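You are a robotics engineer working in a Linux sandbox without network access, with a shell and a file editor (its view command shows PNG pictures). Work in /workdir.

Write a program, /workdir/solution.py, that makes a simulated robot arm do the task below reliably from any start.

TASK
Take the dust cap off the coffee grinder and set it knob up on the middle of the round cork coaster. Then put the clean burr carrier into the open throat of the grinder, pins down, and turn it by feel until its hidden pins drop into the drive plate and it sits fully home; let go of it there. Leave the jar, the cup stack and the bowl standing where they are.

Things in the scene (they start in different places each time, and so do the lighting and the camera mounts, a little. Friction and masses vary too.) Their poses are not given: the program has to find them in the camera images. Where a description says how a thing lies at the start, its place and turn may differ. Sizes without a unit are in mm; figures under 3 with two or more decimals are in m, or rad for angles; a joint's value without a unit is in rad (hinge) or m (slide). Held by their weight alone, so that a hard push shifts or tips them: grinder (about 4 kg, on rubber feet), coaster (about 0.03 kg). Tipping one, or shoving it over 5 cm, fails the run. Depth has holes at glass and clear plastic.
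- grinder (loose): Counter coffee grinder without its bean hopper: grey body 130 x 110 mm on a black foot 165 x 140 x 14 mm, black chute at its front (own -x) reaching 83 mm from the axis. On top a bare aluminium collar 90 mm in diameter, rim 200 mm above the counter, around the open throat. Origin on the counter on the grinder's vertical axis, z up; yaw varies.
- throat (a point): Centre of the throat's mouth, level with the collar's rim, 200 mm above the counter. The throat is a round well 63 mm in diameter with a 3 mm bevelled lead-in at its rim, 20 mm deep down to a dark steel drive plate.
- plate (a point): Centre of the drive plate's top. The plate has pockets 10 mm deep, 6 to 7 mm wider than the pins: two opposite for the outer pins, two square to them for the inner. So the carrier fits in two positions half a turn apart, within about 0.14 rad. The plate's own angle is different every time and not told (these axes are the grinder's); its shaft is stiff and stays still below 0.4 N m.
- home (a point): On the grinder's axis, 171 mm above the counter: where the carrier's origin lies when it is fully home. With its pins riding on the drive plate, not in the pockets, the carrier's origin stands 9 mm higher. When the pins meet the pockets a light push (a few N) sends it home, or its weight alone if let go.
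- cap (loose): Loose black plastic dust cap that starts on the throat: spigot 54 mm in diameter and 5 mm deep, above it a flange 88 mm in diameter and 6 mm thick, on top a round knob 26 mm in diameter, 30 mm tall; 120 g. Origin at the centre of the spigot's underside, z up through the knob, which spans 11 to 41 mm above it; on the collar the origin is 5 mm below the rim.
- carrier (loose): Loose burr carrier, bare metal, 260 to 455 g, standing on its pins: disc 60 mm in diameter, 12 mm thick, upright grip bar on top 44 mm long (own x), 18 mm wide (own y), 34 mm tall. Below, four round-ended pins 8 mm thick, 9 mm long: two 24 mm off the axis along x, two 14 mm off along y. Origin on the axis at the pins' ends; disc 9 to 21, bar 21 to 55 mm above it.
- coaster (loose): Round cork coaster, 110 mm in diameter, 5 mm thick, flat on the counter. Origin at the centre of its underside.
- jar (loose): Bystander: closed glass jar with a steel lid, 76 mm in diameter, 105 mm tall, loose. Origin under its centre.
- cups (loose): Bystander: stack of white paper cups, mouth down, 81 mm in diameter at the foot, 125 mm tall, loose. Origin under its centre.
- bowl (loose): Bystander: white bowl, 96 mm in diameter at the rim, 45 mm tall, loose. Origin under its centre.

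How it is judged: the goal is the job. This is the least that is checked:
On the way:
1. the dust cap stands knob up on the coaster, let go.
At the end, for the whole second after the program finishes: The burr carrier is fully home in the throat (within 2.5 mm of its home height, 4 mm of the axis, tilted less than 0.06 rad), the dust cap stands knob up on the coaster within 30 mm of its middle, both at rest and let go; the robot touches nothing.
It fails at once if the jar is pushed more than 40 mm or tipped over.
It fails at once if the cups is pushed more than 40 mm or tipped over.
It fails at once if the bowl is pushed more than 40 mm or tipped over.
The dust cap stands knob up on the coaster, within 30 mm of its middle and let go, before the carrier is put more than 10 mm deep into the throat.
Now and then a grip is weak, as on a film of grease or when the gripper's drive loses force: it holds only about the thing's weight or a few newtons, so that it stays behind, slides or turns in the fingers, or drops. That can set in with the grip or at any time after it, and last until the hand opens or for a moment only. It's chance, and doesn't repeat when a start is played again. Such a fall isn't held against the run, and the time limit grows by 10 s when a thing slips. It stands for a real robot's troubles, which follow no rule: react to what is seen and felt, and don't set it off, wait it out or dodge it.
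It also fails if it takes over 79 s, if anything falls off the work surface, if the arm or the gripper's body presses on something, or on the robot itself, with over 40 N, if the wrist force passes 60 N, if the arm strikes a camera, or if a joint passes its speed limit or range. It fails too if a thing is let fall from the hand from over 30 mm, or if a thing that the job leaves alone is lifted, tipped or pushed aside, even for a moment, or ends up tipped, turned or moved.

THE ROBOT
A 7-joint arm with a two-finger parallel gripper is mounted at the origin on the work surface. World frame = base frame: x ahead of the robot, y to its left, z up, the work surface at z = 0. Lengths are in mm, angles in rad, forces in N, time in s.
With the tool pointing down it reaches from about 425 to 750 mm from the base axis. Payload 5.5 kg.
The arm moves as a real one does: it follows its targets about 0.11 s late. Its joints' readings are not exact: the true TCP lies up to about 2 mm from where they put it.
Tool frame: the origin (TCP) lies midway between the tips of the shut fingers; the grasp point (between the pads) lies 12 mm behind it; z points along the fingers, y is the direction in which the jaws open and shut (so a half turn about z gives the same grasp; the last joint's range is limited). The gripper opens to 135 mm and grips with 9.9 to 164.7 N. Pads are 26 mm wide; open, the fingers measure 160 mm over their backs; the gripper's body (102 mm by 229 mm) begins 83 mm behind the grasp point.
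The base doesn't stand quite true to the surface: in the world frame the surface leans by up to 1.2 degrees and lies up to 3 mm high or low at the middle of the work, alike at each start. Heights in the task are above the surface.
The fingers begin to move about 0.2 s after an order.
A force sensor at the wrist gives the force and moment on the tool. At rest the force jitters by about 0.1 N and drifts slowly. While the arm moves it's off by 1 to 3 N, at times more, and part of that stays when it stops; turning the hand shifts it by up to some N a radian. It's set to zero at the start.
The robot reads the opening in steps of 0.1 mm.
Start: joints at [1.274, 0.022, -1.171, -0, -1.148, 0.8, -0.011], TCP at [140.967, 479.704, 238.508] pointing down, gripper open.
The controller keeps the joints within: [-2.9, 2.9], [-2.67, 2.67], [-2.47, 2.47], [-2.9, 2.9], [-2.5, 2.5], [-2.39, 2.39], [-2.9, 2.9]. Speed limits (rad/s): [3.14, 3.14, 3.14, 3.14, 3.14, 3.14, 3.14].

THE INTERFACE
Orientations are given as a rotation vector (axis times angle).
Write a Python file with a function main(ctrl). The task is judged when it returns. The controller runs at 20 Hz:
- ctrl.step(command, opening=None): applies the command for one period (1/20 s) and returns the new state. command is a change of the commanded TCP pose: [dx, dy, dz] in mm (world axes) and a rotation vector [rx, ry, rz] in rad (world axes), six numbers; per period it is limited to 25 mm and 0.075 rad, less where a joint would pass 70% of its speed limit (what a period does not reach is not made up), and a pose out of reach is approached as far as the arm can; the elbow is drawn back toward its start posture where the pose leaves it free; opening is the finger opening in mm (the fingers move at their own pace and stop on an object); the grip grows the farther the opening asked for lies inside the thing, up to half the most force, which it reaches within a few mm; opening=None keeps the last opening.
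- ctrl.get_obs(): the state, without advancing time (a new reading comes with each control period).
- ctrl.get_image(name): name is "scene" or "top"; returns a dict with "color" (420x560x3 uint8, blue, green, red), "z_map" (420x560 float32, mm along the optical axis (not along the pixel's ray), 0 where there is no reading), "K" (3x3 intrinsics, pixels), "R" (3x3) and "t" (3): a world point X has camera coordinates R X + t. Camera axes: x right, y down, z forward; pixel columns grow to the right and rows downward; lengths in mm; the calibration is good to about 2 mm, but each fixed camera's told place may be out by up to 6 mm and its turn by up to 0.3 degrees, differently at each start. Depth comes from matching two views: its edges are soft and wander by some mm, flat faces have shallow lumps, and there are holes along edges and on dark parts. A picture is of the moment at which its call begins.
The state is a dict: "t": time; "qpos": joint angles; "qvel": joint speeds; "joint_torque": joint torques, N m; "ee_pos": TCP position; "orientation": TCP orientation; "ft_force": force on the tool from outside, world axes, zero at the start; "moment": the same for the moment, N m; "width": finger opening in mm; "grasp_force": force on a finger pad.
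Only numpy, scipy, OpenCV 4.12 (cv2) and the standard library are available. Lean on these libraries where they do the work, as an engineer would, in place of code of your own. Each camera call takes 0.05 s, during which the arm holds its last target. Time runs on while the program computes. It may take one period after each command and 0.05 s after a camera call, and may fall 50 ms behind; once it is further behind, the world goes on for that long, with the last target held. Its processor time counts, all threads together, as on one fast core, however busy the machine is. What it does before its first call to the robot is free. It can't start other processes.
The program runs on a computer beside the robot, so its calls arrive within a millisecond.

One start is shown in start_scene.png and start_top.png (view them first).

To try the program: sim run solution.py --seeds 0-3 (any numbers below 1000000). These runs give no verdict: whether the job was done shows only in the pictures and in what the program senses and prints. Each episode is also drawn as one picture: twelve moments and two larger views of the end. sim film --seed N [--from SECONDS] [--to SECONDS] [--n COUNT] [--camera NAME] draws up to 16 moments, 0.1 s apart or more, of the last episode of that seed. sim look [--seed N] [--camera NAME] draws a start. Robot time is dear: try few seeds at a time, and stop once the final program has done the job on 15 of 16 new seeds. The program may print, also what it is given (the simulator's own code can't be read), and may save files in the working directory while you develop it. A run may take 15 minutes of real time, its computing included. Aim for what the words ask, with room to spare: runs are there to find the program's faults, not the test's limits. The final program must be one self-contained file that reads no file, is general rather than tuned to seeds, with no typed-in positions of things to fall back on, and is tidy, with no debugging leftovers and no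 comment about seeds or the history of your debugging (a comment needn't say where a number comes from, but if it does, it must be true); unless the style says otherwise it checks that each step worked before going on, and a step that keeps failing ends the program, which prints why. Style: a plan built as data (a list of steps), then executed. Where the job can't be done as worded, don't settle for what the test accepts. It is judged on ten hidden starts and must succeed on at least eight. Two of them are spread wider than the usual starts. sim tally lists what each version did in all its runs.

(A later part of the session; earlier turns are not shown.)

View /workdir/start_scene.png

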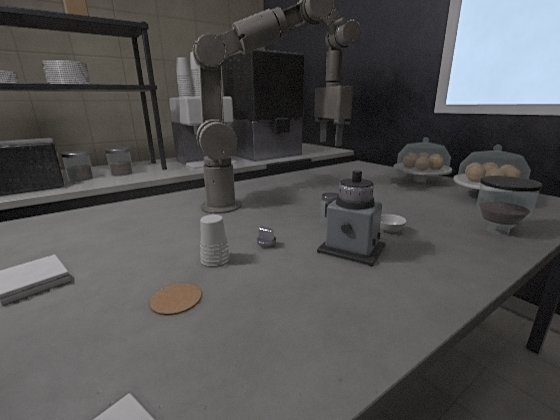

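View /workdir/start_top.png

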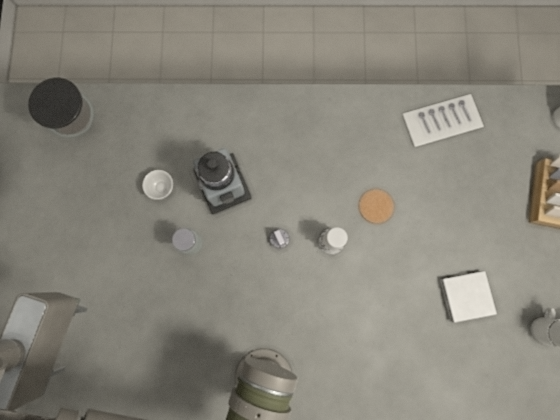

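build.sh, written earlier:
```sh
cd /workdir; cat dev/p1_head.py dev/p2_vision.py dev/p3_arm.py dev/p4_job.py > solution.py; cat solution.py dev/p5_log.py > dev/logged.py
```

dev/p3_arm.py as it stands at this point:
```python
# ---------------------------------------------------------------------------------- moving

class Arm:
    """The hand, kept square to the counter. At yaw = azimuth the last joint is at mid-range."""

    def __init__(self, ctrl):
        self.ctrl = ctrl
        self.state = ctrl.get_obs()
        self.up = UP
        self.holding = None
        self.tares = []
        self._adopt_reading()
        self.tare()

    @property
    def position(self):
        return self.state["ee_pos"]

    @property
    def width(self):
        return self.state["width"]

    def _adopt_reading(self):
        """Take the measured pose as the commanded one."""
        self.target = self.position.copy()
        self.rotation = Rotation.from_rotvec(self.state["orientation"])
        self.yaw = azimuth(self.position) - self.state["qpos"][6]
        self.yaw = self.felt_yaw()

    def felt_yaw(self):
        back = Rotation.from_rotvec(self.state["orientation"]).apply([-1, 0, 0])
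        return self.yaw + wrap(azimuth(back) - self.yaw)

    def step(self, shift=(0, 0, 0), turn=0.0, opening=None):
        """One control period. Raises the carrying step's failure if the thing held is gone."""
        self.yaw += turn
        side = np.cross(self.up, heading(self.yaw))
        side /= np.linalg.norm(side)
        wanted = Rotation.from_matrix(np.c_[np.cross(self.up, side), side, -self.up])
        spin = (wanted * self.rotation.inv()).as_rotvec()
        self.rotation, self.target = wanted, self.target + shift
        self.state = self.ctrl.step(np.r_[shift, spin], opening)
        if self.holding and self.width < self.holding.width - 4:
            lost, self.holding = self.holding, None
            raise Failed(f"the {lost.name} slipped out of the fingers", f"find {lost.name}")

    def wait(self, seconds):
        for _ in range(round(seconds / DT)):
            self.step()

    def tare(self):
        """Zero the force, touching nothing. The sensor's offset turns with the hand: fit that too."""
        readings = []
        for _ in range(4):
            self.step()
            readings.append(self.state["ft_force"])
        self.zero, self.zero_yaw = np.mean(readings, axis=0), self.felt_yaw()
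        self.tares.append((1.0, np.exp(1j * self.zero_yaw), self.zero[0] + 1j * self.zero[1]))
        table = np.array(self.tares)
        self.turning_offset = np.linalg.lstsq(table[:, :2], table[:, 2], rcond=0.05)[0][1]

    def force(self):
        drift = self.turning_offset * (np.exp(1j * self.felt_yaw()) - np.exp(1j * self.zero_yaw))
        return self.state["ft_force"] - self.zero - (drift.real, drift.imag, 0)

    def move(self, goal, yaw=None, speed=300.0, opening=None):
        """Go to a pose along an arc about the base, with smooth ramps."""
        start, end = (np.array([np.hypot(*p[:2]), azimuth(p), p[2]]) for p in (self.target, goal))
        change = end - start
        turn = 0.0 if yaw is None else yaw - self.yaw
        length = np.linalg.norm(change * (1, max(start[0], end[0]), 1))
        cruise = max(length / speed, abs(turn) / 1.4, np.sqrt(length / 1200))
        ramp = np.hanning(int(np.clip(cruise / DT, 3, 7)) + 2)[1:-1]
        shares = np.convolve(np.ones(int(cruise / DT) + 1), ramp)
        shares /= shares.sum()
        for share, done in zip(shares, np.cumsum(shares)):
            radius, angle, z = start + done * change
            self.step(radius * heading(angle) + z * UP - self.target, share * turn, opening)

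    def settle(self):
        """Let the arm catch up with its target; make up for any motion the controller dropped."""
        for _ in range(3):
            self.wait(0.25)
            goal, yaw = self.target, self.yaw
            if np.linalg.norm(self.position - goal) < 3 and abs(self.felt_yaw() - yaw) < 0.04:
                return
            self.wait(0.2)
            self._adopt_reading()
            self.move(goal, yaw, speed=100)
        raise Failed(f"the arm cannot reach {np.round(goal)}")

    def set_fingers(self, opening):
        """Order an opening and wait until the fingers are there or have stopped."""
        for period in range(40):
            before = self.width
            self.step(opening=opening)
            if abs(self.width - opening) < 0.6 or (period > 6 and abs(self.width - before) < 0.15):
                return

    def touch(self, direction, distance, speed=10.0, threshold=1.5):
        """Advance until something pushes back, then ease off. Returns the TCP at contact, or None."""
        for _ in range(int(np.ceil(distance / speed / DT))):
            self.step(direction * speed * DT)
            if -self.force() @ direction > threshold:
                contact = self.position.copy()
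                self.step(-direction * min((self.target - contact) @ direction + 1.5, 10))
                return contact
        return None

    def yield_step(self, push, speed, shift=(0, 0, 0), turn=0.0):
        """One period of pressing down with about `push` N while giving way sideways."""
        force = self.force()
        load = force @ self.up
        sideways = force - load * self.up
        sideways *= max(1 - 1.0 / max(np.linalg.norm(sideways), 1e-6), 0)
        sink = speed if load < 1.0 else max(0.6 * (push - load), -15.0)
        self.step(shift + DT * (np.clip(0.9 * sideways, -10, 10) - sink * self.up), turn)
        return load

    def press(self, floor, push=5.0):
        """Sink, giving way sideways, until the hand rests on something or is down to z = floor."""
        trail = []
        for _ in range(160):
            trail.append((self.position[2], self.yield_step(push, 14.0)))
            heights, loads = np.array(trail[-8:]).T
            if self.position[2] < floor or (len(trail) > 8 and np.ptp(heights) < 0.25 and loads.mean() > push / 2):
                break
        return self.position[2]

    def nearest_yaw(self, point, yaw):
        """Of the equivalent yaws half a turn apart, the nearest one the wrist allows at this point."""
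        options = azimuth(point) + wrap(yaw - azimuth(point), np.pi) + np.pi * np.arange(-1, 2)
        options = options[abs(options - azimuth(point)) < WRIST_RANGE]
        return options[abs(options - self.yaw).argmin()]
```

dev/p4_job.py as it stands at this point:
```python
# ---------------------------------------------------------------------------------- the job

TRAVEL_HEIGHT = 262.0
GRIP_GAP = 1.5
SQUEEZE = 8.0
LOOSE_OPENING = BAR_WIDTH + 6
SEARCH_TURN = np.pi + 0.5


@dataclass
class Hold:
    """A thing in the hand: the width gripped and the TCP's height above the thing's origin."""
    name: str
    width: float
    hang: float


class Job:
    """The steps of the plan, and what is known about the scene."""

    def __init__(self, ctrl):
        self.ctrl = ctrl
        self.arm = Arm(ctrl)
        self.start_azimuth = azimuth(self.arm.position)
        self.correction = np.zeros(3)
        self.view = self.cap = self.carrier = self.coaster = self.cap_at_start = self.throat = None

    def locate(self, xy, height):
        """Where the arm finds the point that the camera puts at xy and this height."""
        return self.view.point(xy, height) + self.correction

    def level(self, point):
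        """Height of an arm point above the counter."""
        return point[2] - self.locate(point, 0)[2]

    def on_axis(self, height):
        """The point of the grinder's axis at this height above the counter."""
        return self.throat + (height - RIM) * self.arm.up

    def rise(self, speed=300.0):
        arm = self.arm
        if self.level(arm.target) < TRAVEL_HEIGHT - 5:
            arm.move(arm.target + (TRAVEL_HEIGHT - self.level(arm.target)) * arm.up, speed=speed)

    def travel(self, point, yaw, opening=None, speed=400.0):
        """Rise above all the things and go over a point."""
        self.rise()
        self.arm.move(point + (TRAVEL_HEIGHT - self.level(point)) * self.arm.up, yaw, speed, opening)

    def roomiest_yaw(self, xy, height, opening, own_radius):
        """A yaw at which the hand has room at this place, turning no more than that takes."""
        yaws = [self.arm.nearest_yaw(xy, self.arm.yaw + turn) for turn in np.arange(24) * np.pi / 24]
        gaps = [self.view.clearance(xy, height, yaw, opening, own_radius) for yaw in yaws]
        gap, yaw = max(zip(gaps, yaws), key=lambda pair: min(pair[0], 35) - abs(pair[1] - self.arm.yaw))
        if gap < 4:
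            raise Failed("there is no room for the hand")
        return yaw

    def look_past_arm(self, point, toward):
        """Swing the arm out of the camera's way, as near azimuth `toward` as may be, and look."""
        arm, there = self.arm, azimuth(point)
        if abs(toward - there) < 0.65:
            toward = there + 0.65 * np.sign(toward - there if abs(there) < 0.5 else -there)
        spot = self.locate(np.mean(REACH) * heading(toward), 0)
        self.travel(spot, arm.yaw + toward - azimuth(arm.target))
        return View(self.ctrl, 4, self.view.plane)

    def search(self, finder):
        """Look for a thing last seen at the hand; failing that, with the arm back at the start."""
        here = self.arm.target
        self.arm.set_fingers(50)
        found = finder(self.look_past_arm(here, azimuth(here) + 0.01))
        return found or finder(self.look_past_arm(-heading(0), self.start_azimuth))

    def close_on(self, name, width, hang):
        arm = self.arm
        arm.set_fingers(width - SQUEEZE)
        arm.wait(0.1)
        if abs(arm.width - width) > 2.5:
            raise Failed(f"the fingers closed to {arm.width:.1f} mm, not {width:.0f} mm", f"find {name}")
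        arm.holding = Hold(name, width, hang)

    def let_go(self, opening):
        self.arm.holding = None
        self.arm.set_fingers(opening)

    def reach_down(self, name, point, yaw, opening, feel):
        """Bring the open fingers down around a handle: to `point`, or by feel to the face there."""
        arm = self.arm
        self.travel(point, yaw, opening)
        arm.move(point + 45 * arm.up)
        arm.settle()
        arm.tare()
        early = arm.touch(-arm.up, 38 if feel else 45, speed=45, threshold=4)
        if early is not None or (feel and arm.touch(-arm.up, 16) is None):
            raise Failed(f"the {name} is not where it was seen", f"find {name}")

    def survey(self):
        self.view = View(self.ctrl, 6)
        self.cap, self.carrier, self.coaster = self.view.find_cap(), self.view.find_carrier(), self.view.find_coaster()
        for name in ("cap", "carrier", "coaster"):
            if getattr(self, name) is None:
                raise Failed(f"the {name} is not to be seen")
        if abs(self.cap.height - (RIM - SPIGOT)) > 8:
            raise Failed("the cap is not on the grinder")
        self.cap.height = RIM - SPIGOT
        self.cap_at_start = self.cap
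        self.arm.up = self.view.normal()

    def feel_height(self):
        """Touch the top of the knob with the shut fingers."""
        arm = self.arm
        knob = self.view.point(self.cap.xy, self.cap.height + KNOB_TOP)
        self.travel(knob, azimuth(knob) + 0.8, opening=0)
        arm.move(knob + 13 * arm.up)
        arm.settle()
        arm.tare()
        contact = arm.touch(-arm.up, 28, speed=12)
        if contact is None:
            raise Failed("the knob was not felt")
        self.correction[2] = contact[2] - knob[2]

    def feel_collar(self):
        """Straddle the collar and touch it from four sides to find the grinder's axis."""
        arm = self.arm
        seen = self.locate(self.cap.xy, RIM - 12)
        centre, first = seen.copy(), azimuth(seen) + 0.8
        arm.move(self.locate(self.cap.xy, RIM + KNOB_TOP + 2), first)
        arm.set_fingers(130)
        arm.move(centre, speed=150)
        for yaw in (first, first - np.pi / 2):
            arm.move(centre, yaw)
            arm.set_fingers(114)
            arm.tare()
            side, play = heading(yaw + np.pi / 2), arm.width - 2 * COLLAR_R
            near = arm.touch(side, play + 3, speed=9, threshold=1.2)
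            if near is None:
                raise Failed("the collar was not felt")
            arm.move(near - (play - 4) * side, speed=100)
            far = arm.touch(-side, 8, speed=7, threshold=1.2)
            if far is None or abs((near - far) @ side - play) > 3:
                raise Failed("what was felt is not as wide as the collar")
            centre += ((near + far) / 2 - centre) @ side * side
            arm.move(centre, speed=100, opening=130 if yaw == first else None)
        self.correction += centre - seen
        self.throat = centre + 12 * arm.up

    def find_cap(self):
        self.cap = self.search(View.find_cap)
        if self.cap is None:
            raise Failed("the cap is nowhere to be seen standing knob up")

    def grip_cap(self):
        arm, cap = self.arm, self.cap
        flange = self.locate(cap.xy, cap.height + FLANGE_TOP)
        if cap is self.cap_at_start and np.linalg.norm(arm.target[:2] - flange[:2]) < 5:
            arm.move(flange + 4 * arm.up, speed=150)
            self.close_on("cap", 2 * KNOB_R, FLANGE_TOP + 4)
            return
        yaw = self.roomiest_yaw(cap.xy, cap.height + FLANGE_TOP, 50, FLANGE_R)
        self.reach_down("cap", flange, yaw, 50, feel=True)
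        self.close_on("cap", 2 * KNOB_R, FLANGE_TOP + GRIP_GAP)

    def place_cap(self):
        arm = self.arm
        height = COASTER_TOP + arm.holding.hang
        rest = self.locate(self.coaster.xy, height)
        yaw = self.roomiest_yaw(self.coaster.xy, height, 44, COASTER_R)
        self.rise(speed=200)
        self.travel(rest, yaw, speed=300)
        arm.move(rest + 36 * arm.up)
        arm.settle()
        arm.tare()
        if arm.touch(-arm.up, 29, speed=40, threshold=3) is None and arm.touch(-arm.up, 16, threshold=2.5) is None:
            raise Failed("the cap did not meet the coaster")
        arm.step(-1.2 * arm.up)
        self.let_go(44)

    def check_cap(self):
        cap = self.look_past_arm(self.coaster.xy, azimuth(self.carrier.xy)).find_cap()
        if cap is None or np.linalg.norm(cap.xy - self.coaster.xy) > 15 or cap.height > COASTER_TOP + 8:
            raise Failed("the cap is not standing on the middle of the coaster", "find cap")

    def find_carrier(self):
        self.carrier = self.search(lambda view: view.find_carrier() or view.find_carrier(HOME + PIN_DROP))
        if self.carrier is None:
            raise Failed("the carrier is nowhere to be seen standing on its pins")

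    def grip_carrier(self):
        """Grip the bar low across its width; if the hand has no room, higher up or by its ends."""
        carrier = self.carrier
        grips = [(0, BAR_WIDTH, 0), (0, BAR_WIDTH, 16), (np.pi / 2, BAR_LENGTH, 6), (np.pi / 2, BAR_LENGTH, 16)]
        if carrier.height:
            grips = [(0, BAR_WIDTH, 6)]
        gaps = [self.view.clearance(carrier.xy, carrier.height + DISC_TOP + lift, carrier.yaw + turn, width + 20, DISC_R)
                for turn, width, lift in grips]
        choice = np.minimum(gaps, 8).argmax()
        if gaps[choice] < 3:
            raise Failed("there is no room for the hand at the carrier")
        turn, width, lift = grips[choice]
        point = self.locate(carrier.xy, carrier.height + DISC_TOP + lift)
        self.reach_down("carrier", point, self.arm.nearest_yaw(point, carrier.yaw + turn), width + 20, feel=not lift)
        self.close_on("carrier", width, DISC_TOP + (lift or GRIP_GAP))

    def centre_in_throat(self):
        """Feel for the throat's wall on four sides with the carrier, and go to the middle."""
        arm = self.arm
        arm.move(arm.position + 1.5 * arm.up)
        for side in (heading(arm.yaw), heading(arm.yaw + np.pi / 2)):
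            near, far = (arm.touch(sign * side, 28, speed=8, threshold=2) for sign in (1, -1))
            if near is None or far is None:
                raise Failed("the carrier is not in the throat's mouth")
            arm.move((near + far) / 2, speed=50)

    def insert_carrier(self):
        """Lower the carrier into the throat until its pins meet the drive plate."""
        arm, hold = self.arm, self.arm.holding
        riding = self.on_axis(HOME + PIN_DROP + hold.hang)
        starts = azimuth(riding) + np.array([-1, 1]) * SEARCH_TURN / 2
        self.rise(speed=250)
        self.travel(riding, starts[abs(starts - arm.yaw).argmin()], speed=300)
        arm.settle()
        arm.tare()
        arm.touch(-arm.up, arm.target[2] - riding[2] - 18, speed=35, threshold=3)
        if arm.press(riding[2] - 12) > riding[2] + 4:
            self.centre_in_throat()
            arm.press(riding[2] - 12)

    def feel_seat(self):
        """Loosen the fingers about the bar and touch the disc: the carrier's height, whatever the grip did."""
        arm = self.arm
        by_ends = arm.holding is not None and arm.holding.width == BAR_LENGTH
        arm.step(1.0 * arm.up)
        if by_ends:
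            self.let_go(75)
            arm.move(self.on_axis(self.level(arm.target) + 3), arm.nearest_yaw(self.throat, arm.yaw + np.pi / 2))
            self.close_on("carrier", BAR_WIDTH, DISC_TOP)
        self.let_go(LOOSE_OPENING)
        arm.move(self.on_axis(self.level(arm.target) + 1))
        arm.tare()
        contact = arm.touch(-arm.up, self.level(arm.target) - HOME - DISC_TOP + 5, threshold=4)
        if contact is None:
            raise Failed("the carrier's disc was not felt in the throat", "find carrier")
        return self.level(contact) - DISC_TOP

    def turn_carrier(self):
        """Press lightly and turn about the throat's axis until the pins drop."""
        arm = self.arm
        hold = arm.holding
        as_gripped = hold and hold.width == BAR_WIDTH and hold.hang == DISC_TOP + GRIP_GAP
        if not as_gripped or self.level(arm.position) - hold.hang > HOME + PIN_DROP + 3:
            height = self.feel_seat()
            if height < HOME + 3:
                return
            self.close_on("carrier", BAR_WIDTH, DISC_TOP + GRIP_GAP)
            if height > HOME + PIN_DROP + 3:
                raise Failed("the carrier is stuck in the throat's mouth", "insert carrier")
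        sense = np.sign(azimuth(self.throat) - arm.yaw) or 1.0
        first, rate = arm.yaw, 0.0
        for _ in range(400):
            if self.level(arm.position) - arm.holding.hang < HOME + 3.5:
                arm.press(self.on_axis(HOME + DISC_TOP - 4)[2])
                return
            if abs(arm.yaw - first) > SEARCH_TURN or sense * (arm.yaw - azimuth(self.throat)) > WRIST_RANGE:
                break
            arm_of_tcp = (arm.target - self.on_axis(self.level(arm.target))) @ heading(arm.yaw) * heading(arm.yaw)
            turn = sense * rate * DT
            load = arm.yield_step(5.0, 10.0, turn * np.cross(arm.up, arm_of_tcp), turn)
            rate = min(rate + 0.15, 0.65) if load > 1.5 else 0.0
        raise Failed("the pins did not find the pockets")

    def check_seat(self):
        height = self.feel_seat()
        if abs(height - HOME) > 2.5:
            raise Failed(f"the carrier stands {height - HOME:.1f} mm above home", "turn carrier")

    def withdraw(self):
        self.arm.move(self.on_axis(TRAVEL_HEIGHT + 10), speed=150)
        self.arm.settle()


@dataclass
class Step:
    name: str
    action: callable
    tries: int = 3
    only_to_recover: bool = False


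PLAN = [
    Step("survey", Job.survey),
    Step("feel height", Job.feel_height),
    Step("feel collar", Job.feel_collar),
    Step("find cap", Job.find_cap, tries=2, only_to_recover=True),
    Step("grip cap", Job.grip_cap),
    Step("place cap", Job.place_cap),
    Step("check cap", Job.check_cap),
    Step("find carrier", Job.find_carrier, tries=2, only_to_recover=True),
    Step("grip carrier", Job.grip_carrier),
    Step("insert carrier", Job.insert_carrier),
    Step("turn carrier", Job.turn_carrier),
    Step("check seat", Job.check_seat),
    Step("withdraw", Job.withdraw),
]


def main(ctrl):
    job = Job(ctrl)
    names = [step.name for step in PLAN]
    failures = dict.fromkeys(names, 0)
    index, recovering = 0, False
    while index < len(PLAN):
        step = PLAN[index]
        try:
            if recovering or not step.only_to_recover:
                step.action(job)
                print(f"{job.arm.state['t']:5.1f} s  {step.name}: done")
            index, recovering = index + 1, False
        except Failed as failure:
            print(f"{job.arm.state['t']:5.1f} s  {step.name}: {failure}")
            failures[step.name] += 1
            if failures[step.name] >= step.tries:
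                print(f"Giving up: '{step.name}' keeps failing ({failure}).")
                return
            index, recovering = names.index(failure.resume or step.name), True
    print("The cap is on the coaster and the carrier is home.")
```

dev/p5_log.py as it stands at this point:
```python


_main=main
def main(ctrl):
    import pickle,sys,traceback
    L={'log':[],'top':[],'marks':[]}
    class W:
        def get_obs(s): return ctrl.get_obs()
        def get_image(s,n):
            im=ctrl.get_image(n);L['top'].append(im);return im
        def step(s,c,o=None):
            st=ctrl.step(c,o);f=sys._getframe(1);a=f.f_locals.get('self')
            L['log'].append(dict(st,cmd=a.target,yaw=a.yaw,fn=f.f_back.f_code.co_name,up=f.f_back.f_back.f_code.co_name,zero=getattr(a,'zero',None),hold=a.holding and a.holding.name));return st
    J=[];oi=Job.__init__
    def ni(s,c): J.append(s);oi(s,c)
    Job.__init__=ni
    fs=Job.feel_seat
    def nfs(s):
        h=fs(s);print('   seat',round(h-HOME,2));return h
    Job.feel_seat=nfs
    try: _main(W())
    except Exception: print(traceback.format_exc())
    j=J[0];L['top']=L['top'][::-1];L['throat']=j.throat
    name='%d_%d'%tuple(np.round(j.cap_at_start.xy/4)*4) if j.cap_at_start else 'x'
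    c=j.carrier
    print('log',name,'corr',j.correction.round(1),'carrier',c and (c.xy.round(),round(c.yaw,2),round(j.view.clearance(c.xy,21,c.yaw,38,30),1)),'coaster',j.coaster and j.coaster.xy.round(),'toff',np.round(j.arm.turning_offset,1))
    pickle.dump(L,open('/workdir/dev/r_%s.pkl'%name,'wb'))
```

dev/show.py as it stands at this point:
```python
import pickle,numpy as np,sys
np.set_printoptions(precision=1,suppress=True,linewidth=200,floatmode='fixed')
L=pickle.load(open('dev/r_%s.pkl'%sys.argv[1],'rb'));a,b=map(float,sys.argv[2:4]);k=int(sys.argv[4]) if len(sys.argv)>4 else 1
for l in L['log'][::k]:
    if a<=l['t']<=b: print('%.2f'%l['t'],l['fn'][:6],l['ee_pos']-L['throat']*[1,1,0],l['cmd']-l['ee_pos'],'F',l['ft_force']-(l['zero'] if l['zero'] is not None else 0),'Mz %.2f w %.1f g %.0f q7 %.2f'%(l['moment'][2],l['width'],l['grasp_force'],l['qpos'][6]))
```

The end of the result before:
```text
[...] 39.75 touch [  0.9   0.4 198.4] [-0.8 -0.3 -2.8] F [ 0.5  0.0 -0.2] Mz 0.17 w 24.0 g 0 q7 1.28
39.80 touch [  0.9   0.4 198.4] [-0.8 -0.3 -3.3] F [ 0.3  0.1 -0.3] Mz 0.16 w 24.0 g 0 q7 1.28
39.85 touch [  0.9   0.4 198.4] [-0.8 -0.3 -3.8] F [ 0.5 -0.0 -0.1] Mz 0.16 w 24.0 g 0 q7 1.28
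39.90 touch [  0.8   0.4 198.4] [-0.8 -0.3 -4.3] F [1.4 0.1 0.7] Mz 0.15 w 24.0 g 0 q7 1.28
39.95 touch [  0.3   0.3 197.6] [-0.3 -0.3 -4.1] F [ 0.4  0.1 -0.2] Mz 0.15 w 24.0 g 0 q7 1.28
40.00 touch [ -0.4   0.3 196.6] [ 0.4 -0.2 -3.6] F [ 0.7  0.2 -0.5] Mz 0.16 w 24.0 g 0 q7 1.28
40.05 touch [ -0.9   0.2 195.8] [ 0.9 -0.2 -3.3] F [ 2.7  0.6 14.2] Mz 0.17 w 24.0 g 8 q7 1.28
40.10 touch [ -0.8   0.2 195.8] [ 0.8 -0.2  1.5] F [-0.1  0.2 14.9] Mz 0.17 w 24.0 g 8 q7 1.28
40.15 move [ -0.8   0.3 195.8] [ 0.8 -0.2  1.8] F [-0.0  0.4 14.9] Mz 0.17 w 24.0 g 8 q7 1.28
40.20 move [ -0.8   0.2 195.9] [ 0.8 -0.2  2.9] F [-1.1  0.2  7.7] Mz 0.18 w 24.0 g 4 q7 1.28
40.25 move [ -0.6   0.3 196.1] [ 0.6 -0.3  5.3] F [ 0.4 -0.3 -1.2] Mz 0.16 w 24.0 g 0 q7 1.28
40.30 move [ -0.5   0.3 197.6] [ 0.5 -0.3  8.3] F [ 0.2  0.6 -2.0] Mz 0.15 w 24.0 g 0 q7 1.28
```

```bash
cd /workdir; python3 - <<'E'
def sub(f,pairs):
    s=open(f).read()
    for a,b in pairs:
        assert s.count(a)==1,a
        s=s.replace(a,b)
    open(f,'w').write(s)
s=open('dev/p3_arm.py').read()
a=s.index('    def touch(');b=s.index('    def nearest_yaw')
s=s[:a]+'''    def back_off(self, direction, gap=1.5):
        """Leave a contact by a small gap, leading the target until the joints' friction lets go."""
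        contact = self.position.copy()
        for lead in np.arange(gap + 1.5, gap + 6, 0.6):
            self.step(direction * (lead - (self.target - contact) @ direction))
            if (self.position - contact) @ direction > 0.25:
                break
        self.step(direction * (gap - (self.target - contact) @ direction))

    def touch(self, direction, distance, speed=10.0, threshold=1.5, gap=1.5):
        """Advance until something pushes back, then back off. Returns the TCP at contact, or None."""
        for _ in range(int(np.ceil(distance / speed / DT))):
            self.step(direction * speed * DT)
            if -self.force() @ direction > threshold:
                contact = self.position.copy()
                self.back_off(-direction, gap)
                return contact
        return None

    def yield_step(self, speed, shift=(0, 0, 0), turn=0.0):
        """One period of sinking, or of resting lightly on what is below, while giving way sideways."""
        force = self.force()
        load = force @ self.up
        sideways = force - load * self.up
        sideways *= max(1 - 1.0 / max(np.linalg.norm(sideways), 1e-6), 0)
        if load < 1.5:
            lift = -speed * DT
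        else:
            lift = np.clip(0.15 * (load - 5) - 0.6, -1.5, 2.5) - (self.target - self.position) @ self.up
        self.step(shift + DT * np.clip(1.2 * sideways, -10, 10) + lift * self.up, turn)
        return load

    def press(self, floor, speed=12.0):
        """Sink, giving way sideways, until the hand rests on something or is down to z = floor."""
        trail = []
        for _ in range(160):
            trail.append((self.position[2], self.yield_step(speed)))
            heights, loads = np.array(trail[-8:]).T
            if self.position[2] < floor or (len(trail) > 8 and np.ptp(heights) < 0.25 and loads.min() > 2):
                break
        return self.position[2]

'''+s[b:]
open('dev/p3_arm.py','w').write(s)
sub('dev/p4_job.py',[
('''        if arm.touch(-arm.up, 29, speed=40, threshold=3) is None and arm.touch(-arm.up, 16, threshold=2.5) is None:
            raise Failed("the cap did not meet the coaster")
        arm.step(-1.2 * arm.up)
''','''        arm.touch(-arm.up, 29, speed=40, threshold=3)
        if arm.press(rest[2] - 10, speed=10) < rest[2] - 10:
            raise Failed("the cap did not meet the coaster")
'''),
('        arm.step(1.0 * arm.up)\n','        arm.back_off(arm.up)\n'),
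('arm.yield_step(5.0, 10.0,','arm.yield_step(9.0,'),
('arm.press(self.on_axis(HOME + DISC_TOP - 4)[2])','arm.press(self.on_axis(HOME + DISC_TOP - 4)[2], speed=7)'),
('HOME + 3.5:','HOME + 5:'),
('- HOME - DISC_TOP + 5, threshold=4)','- HOME - DISC_TOP + 8, speed=8, threshold=4)'),
('arm.move(arm.position + 1.5 * arm.up)','arm.back_off(arm.up)'),
])
sub('dev/p5_log.py',[("L['log'].append(dict(st,","a.state=st;L['log'].append(dict(st,F=a.force() if hasattr(a,'zero') else np.zeros(3),")])
sub('dev/show.py',[("l['ft_force']-(l['zero'] if l['zero'] is not None else 0)","l['F']")])
E
cat > dev/peaks.py <<'E'
import pickle,numpy as np,sys,itertools
for n in sys.argv[1:]:
    L=pickle.load(open('dev/r_%s.pkl'%n,'rb'));out=[]
    for k,g in itertools.groupby(L['log'],lambda l:l['up'] if l['fn'] in('back_off',) else l['fn']):
        g=list(g);F=np.array([l['F'] for l in g]);m=np.linalg.norm(F,axis=1).max()
        if m>6 and k not in('move','tare','wait'): out.append('%.1f:%s=%.0f/%.0f'%(g[0]['t'],k[:5],np.hypot(F[:,0],F[:,1]).max(),F[:,2].max()))
    print(n,' '.join(out))
E
sh dev/build.sh; sim run dev/logged.py --seeds 1-4
```

```text
seed 1: ran (54.54 s, 0.39 s of it while the program computed)
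  peaks (forces smoothed over 0.04 s; joint_speed as a share of its limit): {'wrist_N': 15.25, 'joint_speed': 0.57}
  printed:
      0.2 s  survey: done
      5.2 s  feel height: done
     14.5 s  feel collar: done
     15.6 s  grip cap: done
     20.9 s  place cap: done
     23.5 s  check cap: done
     27.7 s  grip carrier: done
     38.4 s  insert carrier: done
       seat 8.49
     50.0 s  turn carrier: done
       seat -0.06
     52.1 s  check seat: done
     53.2 s  withdraw: done
    The cap is on the coaster and the carrier is home.
    log 632_-44 corr [ 2.9 -5.8  6.8] carrier (array([513., 209.]), np.float64(0.24), np.float64(5.7)) coaster [ 515. -214.] toff (-3.5-4.9j)
seed 2: ran (43.34 s, 0.64 s of it while the program computed)
  peaks (forces smoothed over 0.04 s; joint_speed as a share of its limit): {'wrist_N': 14.74, 'joint_speed': 0.43}
  printed:
      0.2 s  survey: done
      5.3 s  feel height: done
     15.5 s  feel collar: done
     16.6 s  grip cap: done
     22.0 s  place cap: done
     24.6 s  check cap: done
     29.7 s  grip carrier: done
     36.0 s  insert carrier: done
       seat 0.01
     39.3 s  turn carrier: done
       seat -0.06
     40.9 s  check seat: done
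     42.0 s  withdraw: done
    The cap is on the coaster and the carrier is home.
    log 640_-4 corr [-4.8  0.4  7. ] carrier (array([ 531., -321.]), np.float64(2.24), np.float64(104.1)) coaster [434.  83.] toff (-0.4-2.2j)
seed 3: ran (54.18 s, 0.82 s of it while the program computed)
  peaks (forces smoothed over 0.04 s; joint_speed as a share of its limit): {'wrist_N': 18.46, 'joint_speed': 0.43}
  printed:
      0.2 s  survey: done
      5.8 s  feel height: done
     16.3 s  feel collar: done
     17.4 s  grip cap: done
     23.1 s  place cap: done
     26.1 s  check cap: done
     31.7 s  grip carrier: done
     44.4 s  insert carrier: done
     49.9 s  turn carrier: done
       seat -0.06
     51.8 s  check seat: done
     52.9 s  withdraw: done
    The cap is on the coaster and the carrier is home.
    log 656_-84 corr [-1.3  3.5  6.3] carrier (array([616., 367.]), np.float64(2.11), np.float64(108.6)) coaster [ 502. -306.] toff (1.6-0.8j)
seed 4: ran (43.49 s, 0.39 s of it while the program computed)
  peaks (forces smoothed over 0.04 s; joint_speed as a share of its limit): {'wrist_N': 10.47, 'joint_speed': 0.43}
  printed:
      0.2 s  survey: done
      5.4 s  feel height: done
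     15.9 s  feel collar: done
     17.0 s  grip cap: done
     22.8 s  place cap: done
     25.6 s  check cap: done
     30.9 s  grip carrier: done
     37.1 s  insert carrier: done
     39.2 s  turn carrier: done
       seat -0.0
     41.1 s  check seat: done
     42.2 s  withdraw: done
    The cap is on the coaster and the carrier is home.
    log 656_-68 corr [5.8 1.6 5.6] carrier (array([538.,  94.]), np.float64(2.4), np.float64(55.7)) coaster [ 544. -388.] toff (-3.4+2.8j)
seed 1 drawn, picture: /workdir/pics/film_10_1.png
seed 2 drawn, picture: /workdir/pics/film_10_2.png
seed 3 drawn, picture: /workdir/pics/film_10_3.png
seed 4 drawn, picture: /workdir/pics/film_10_4.png
4 run
```

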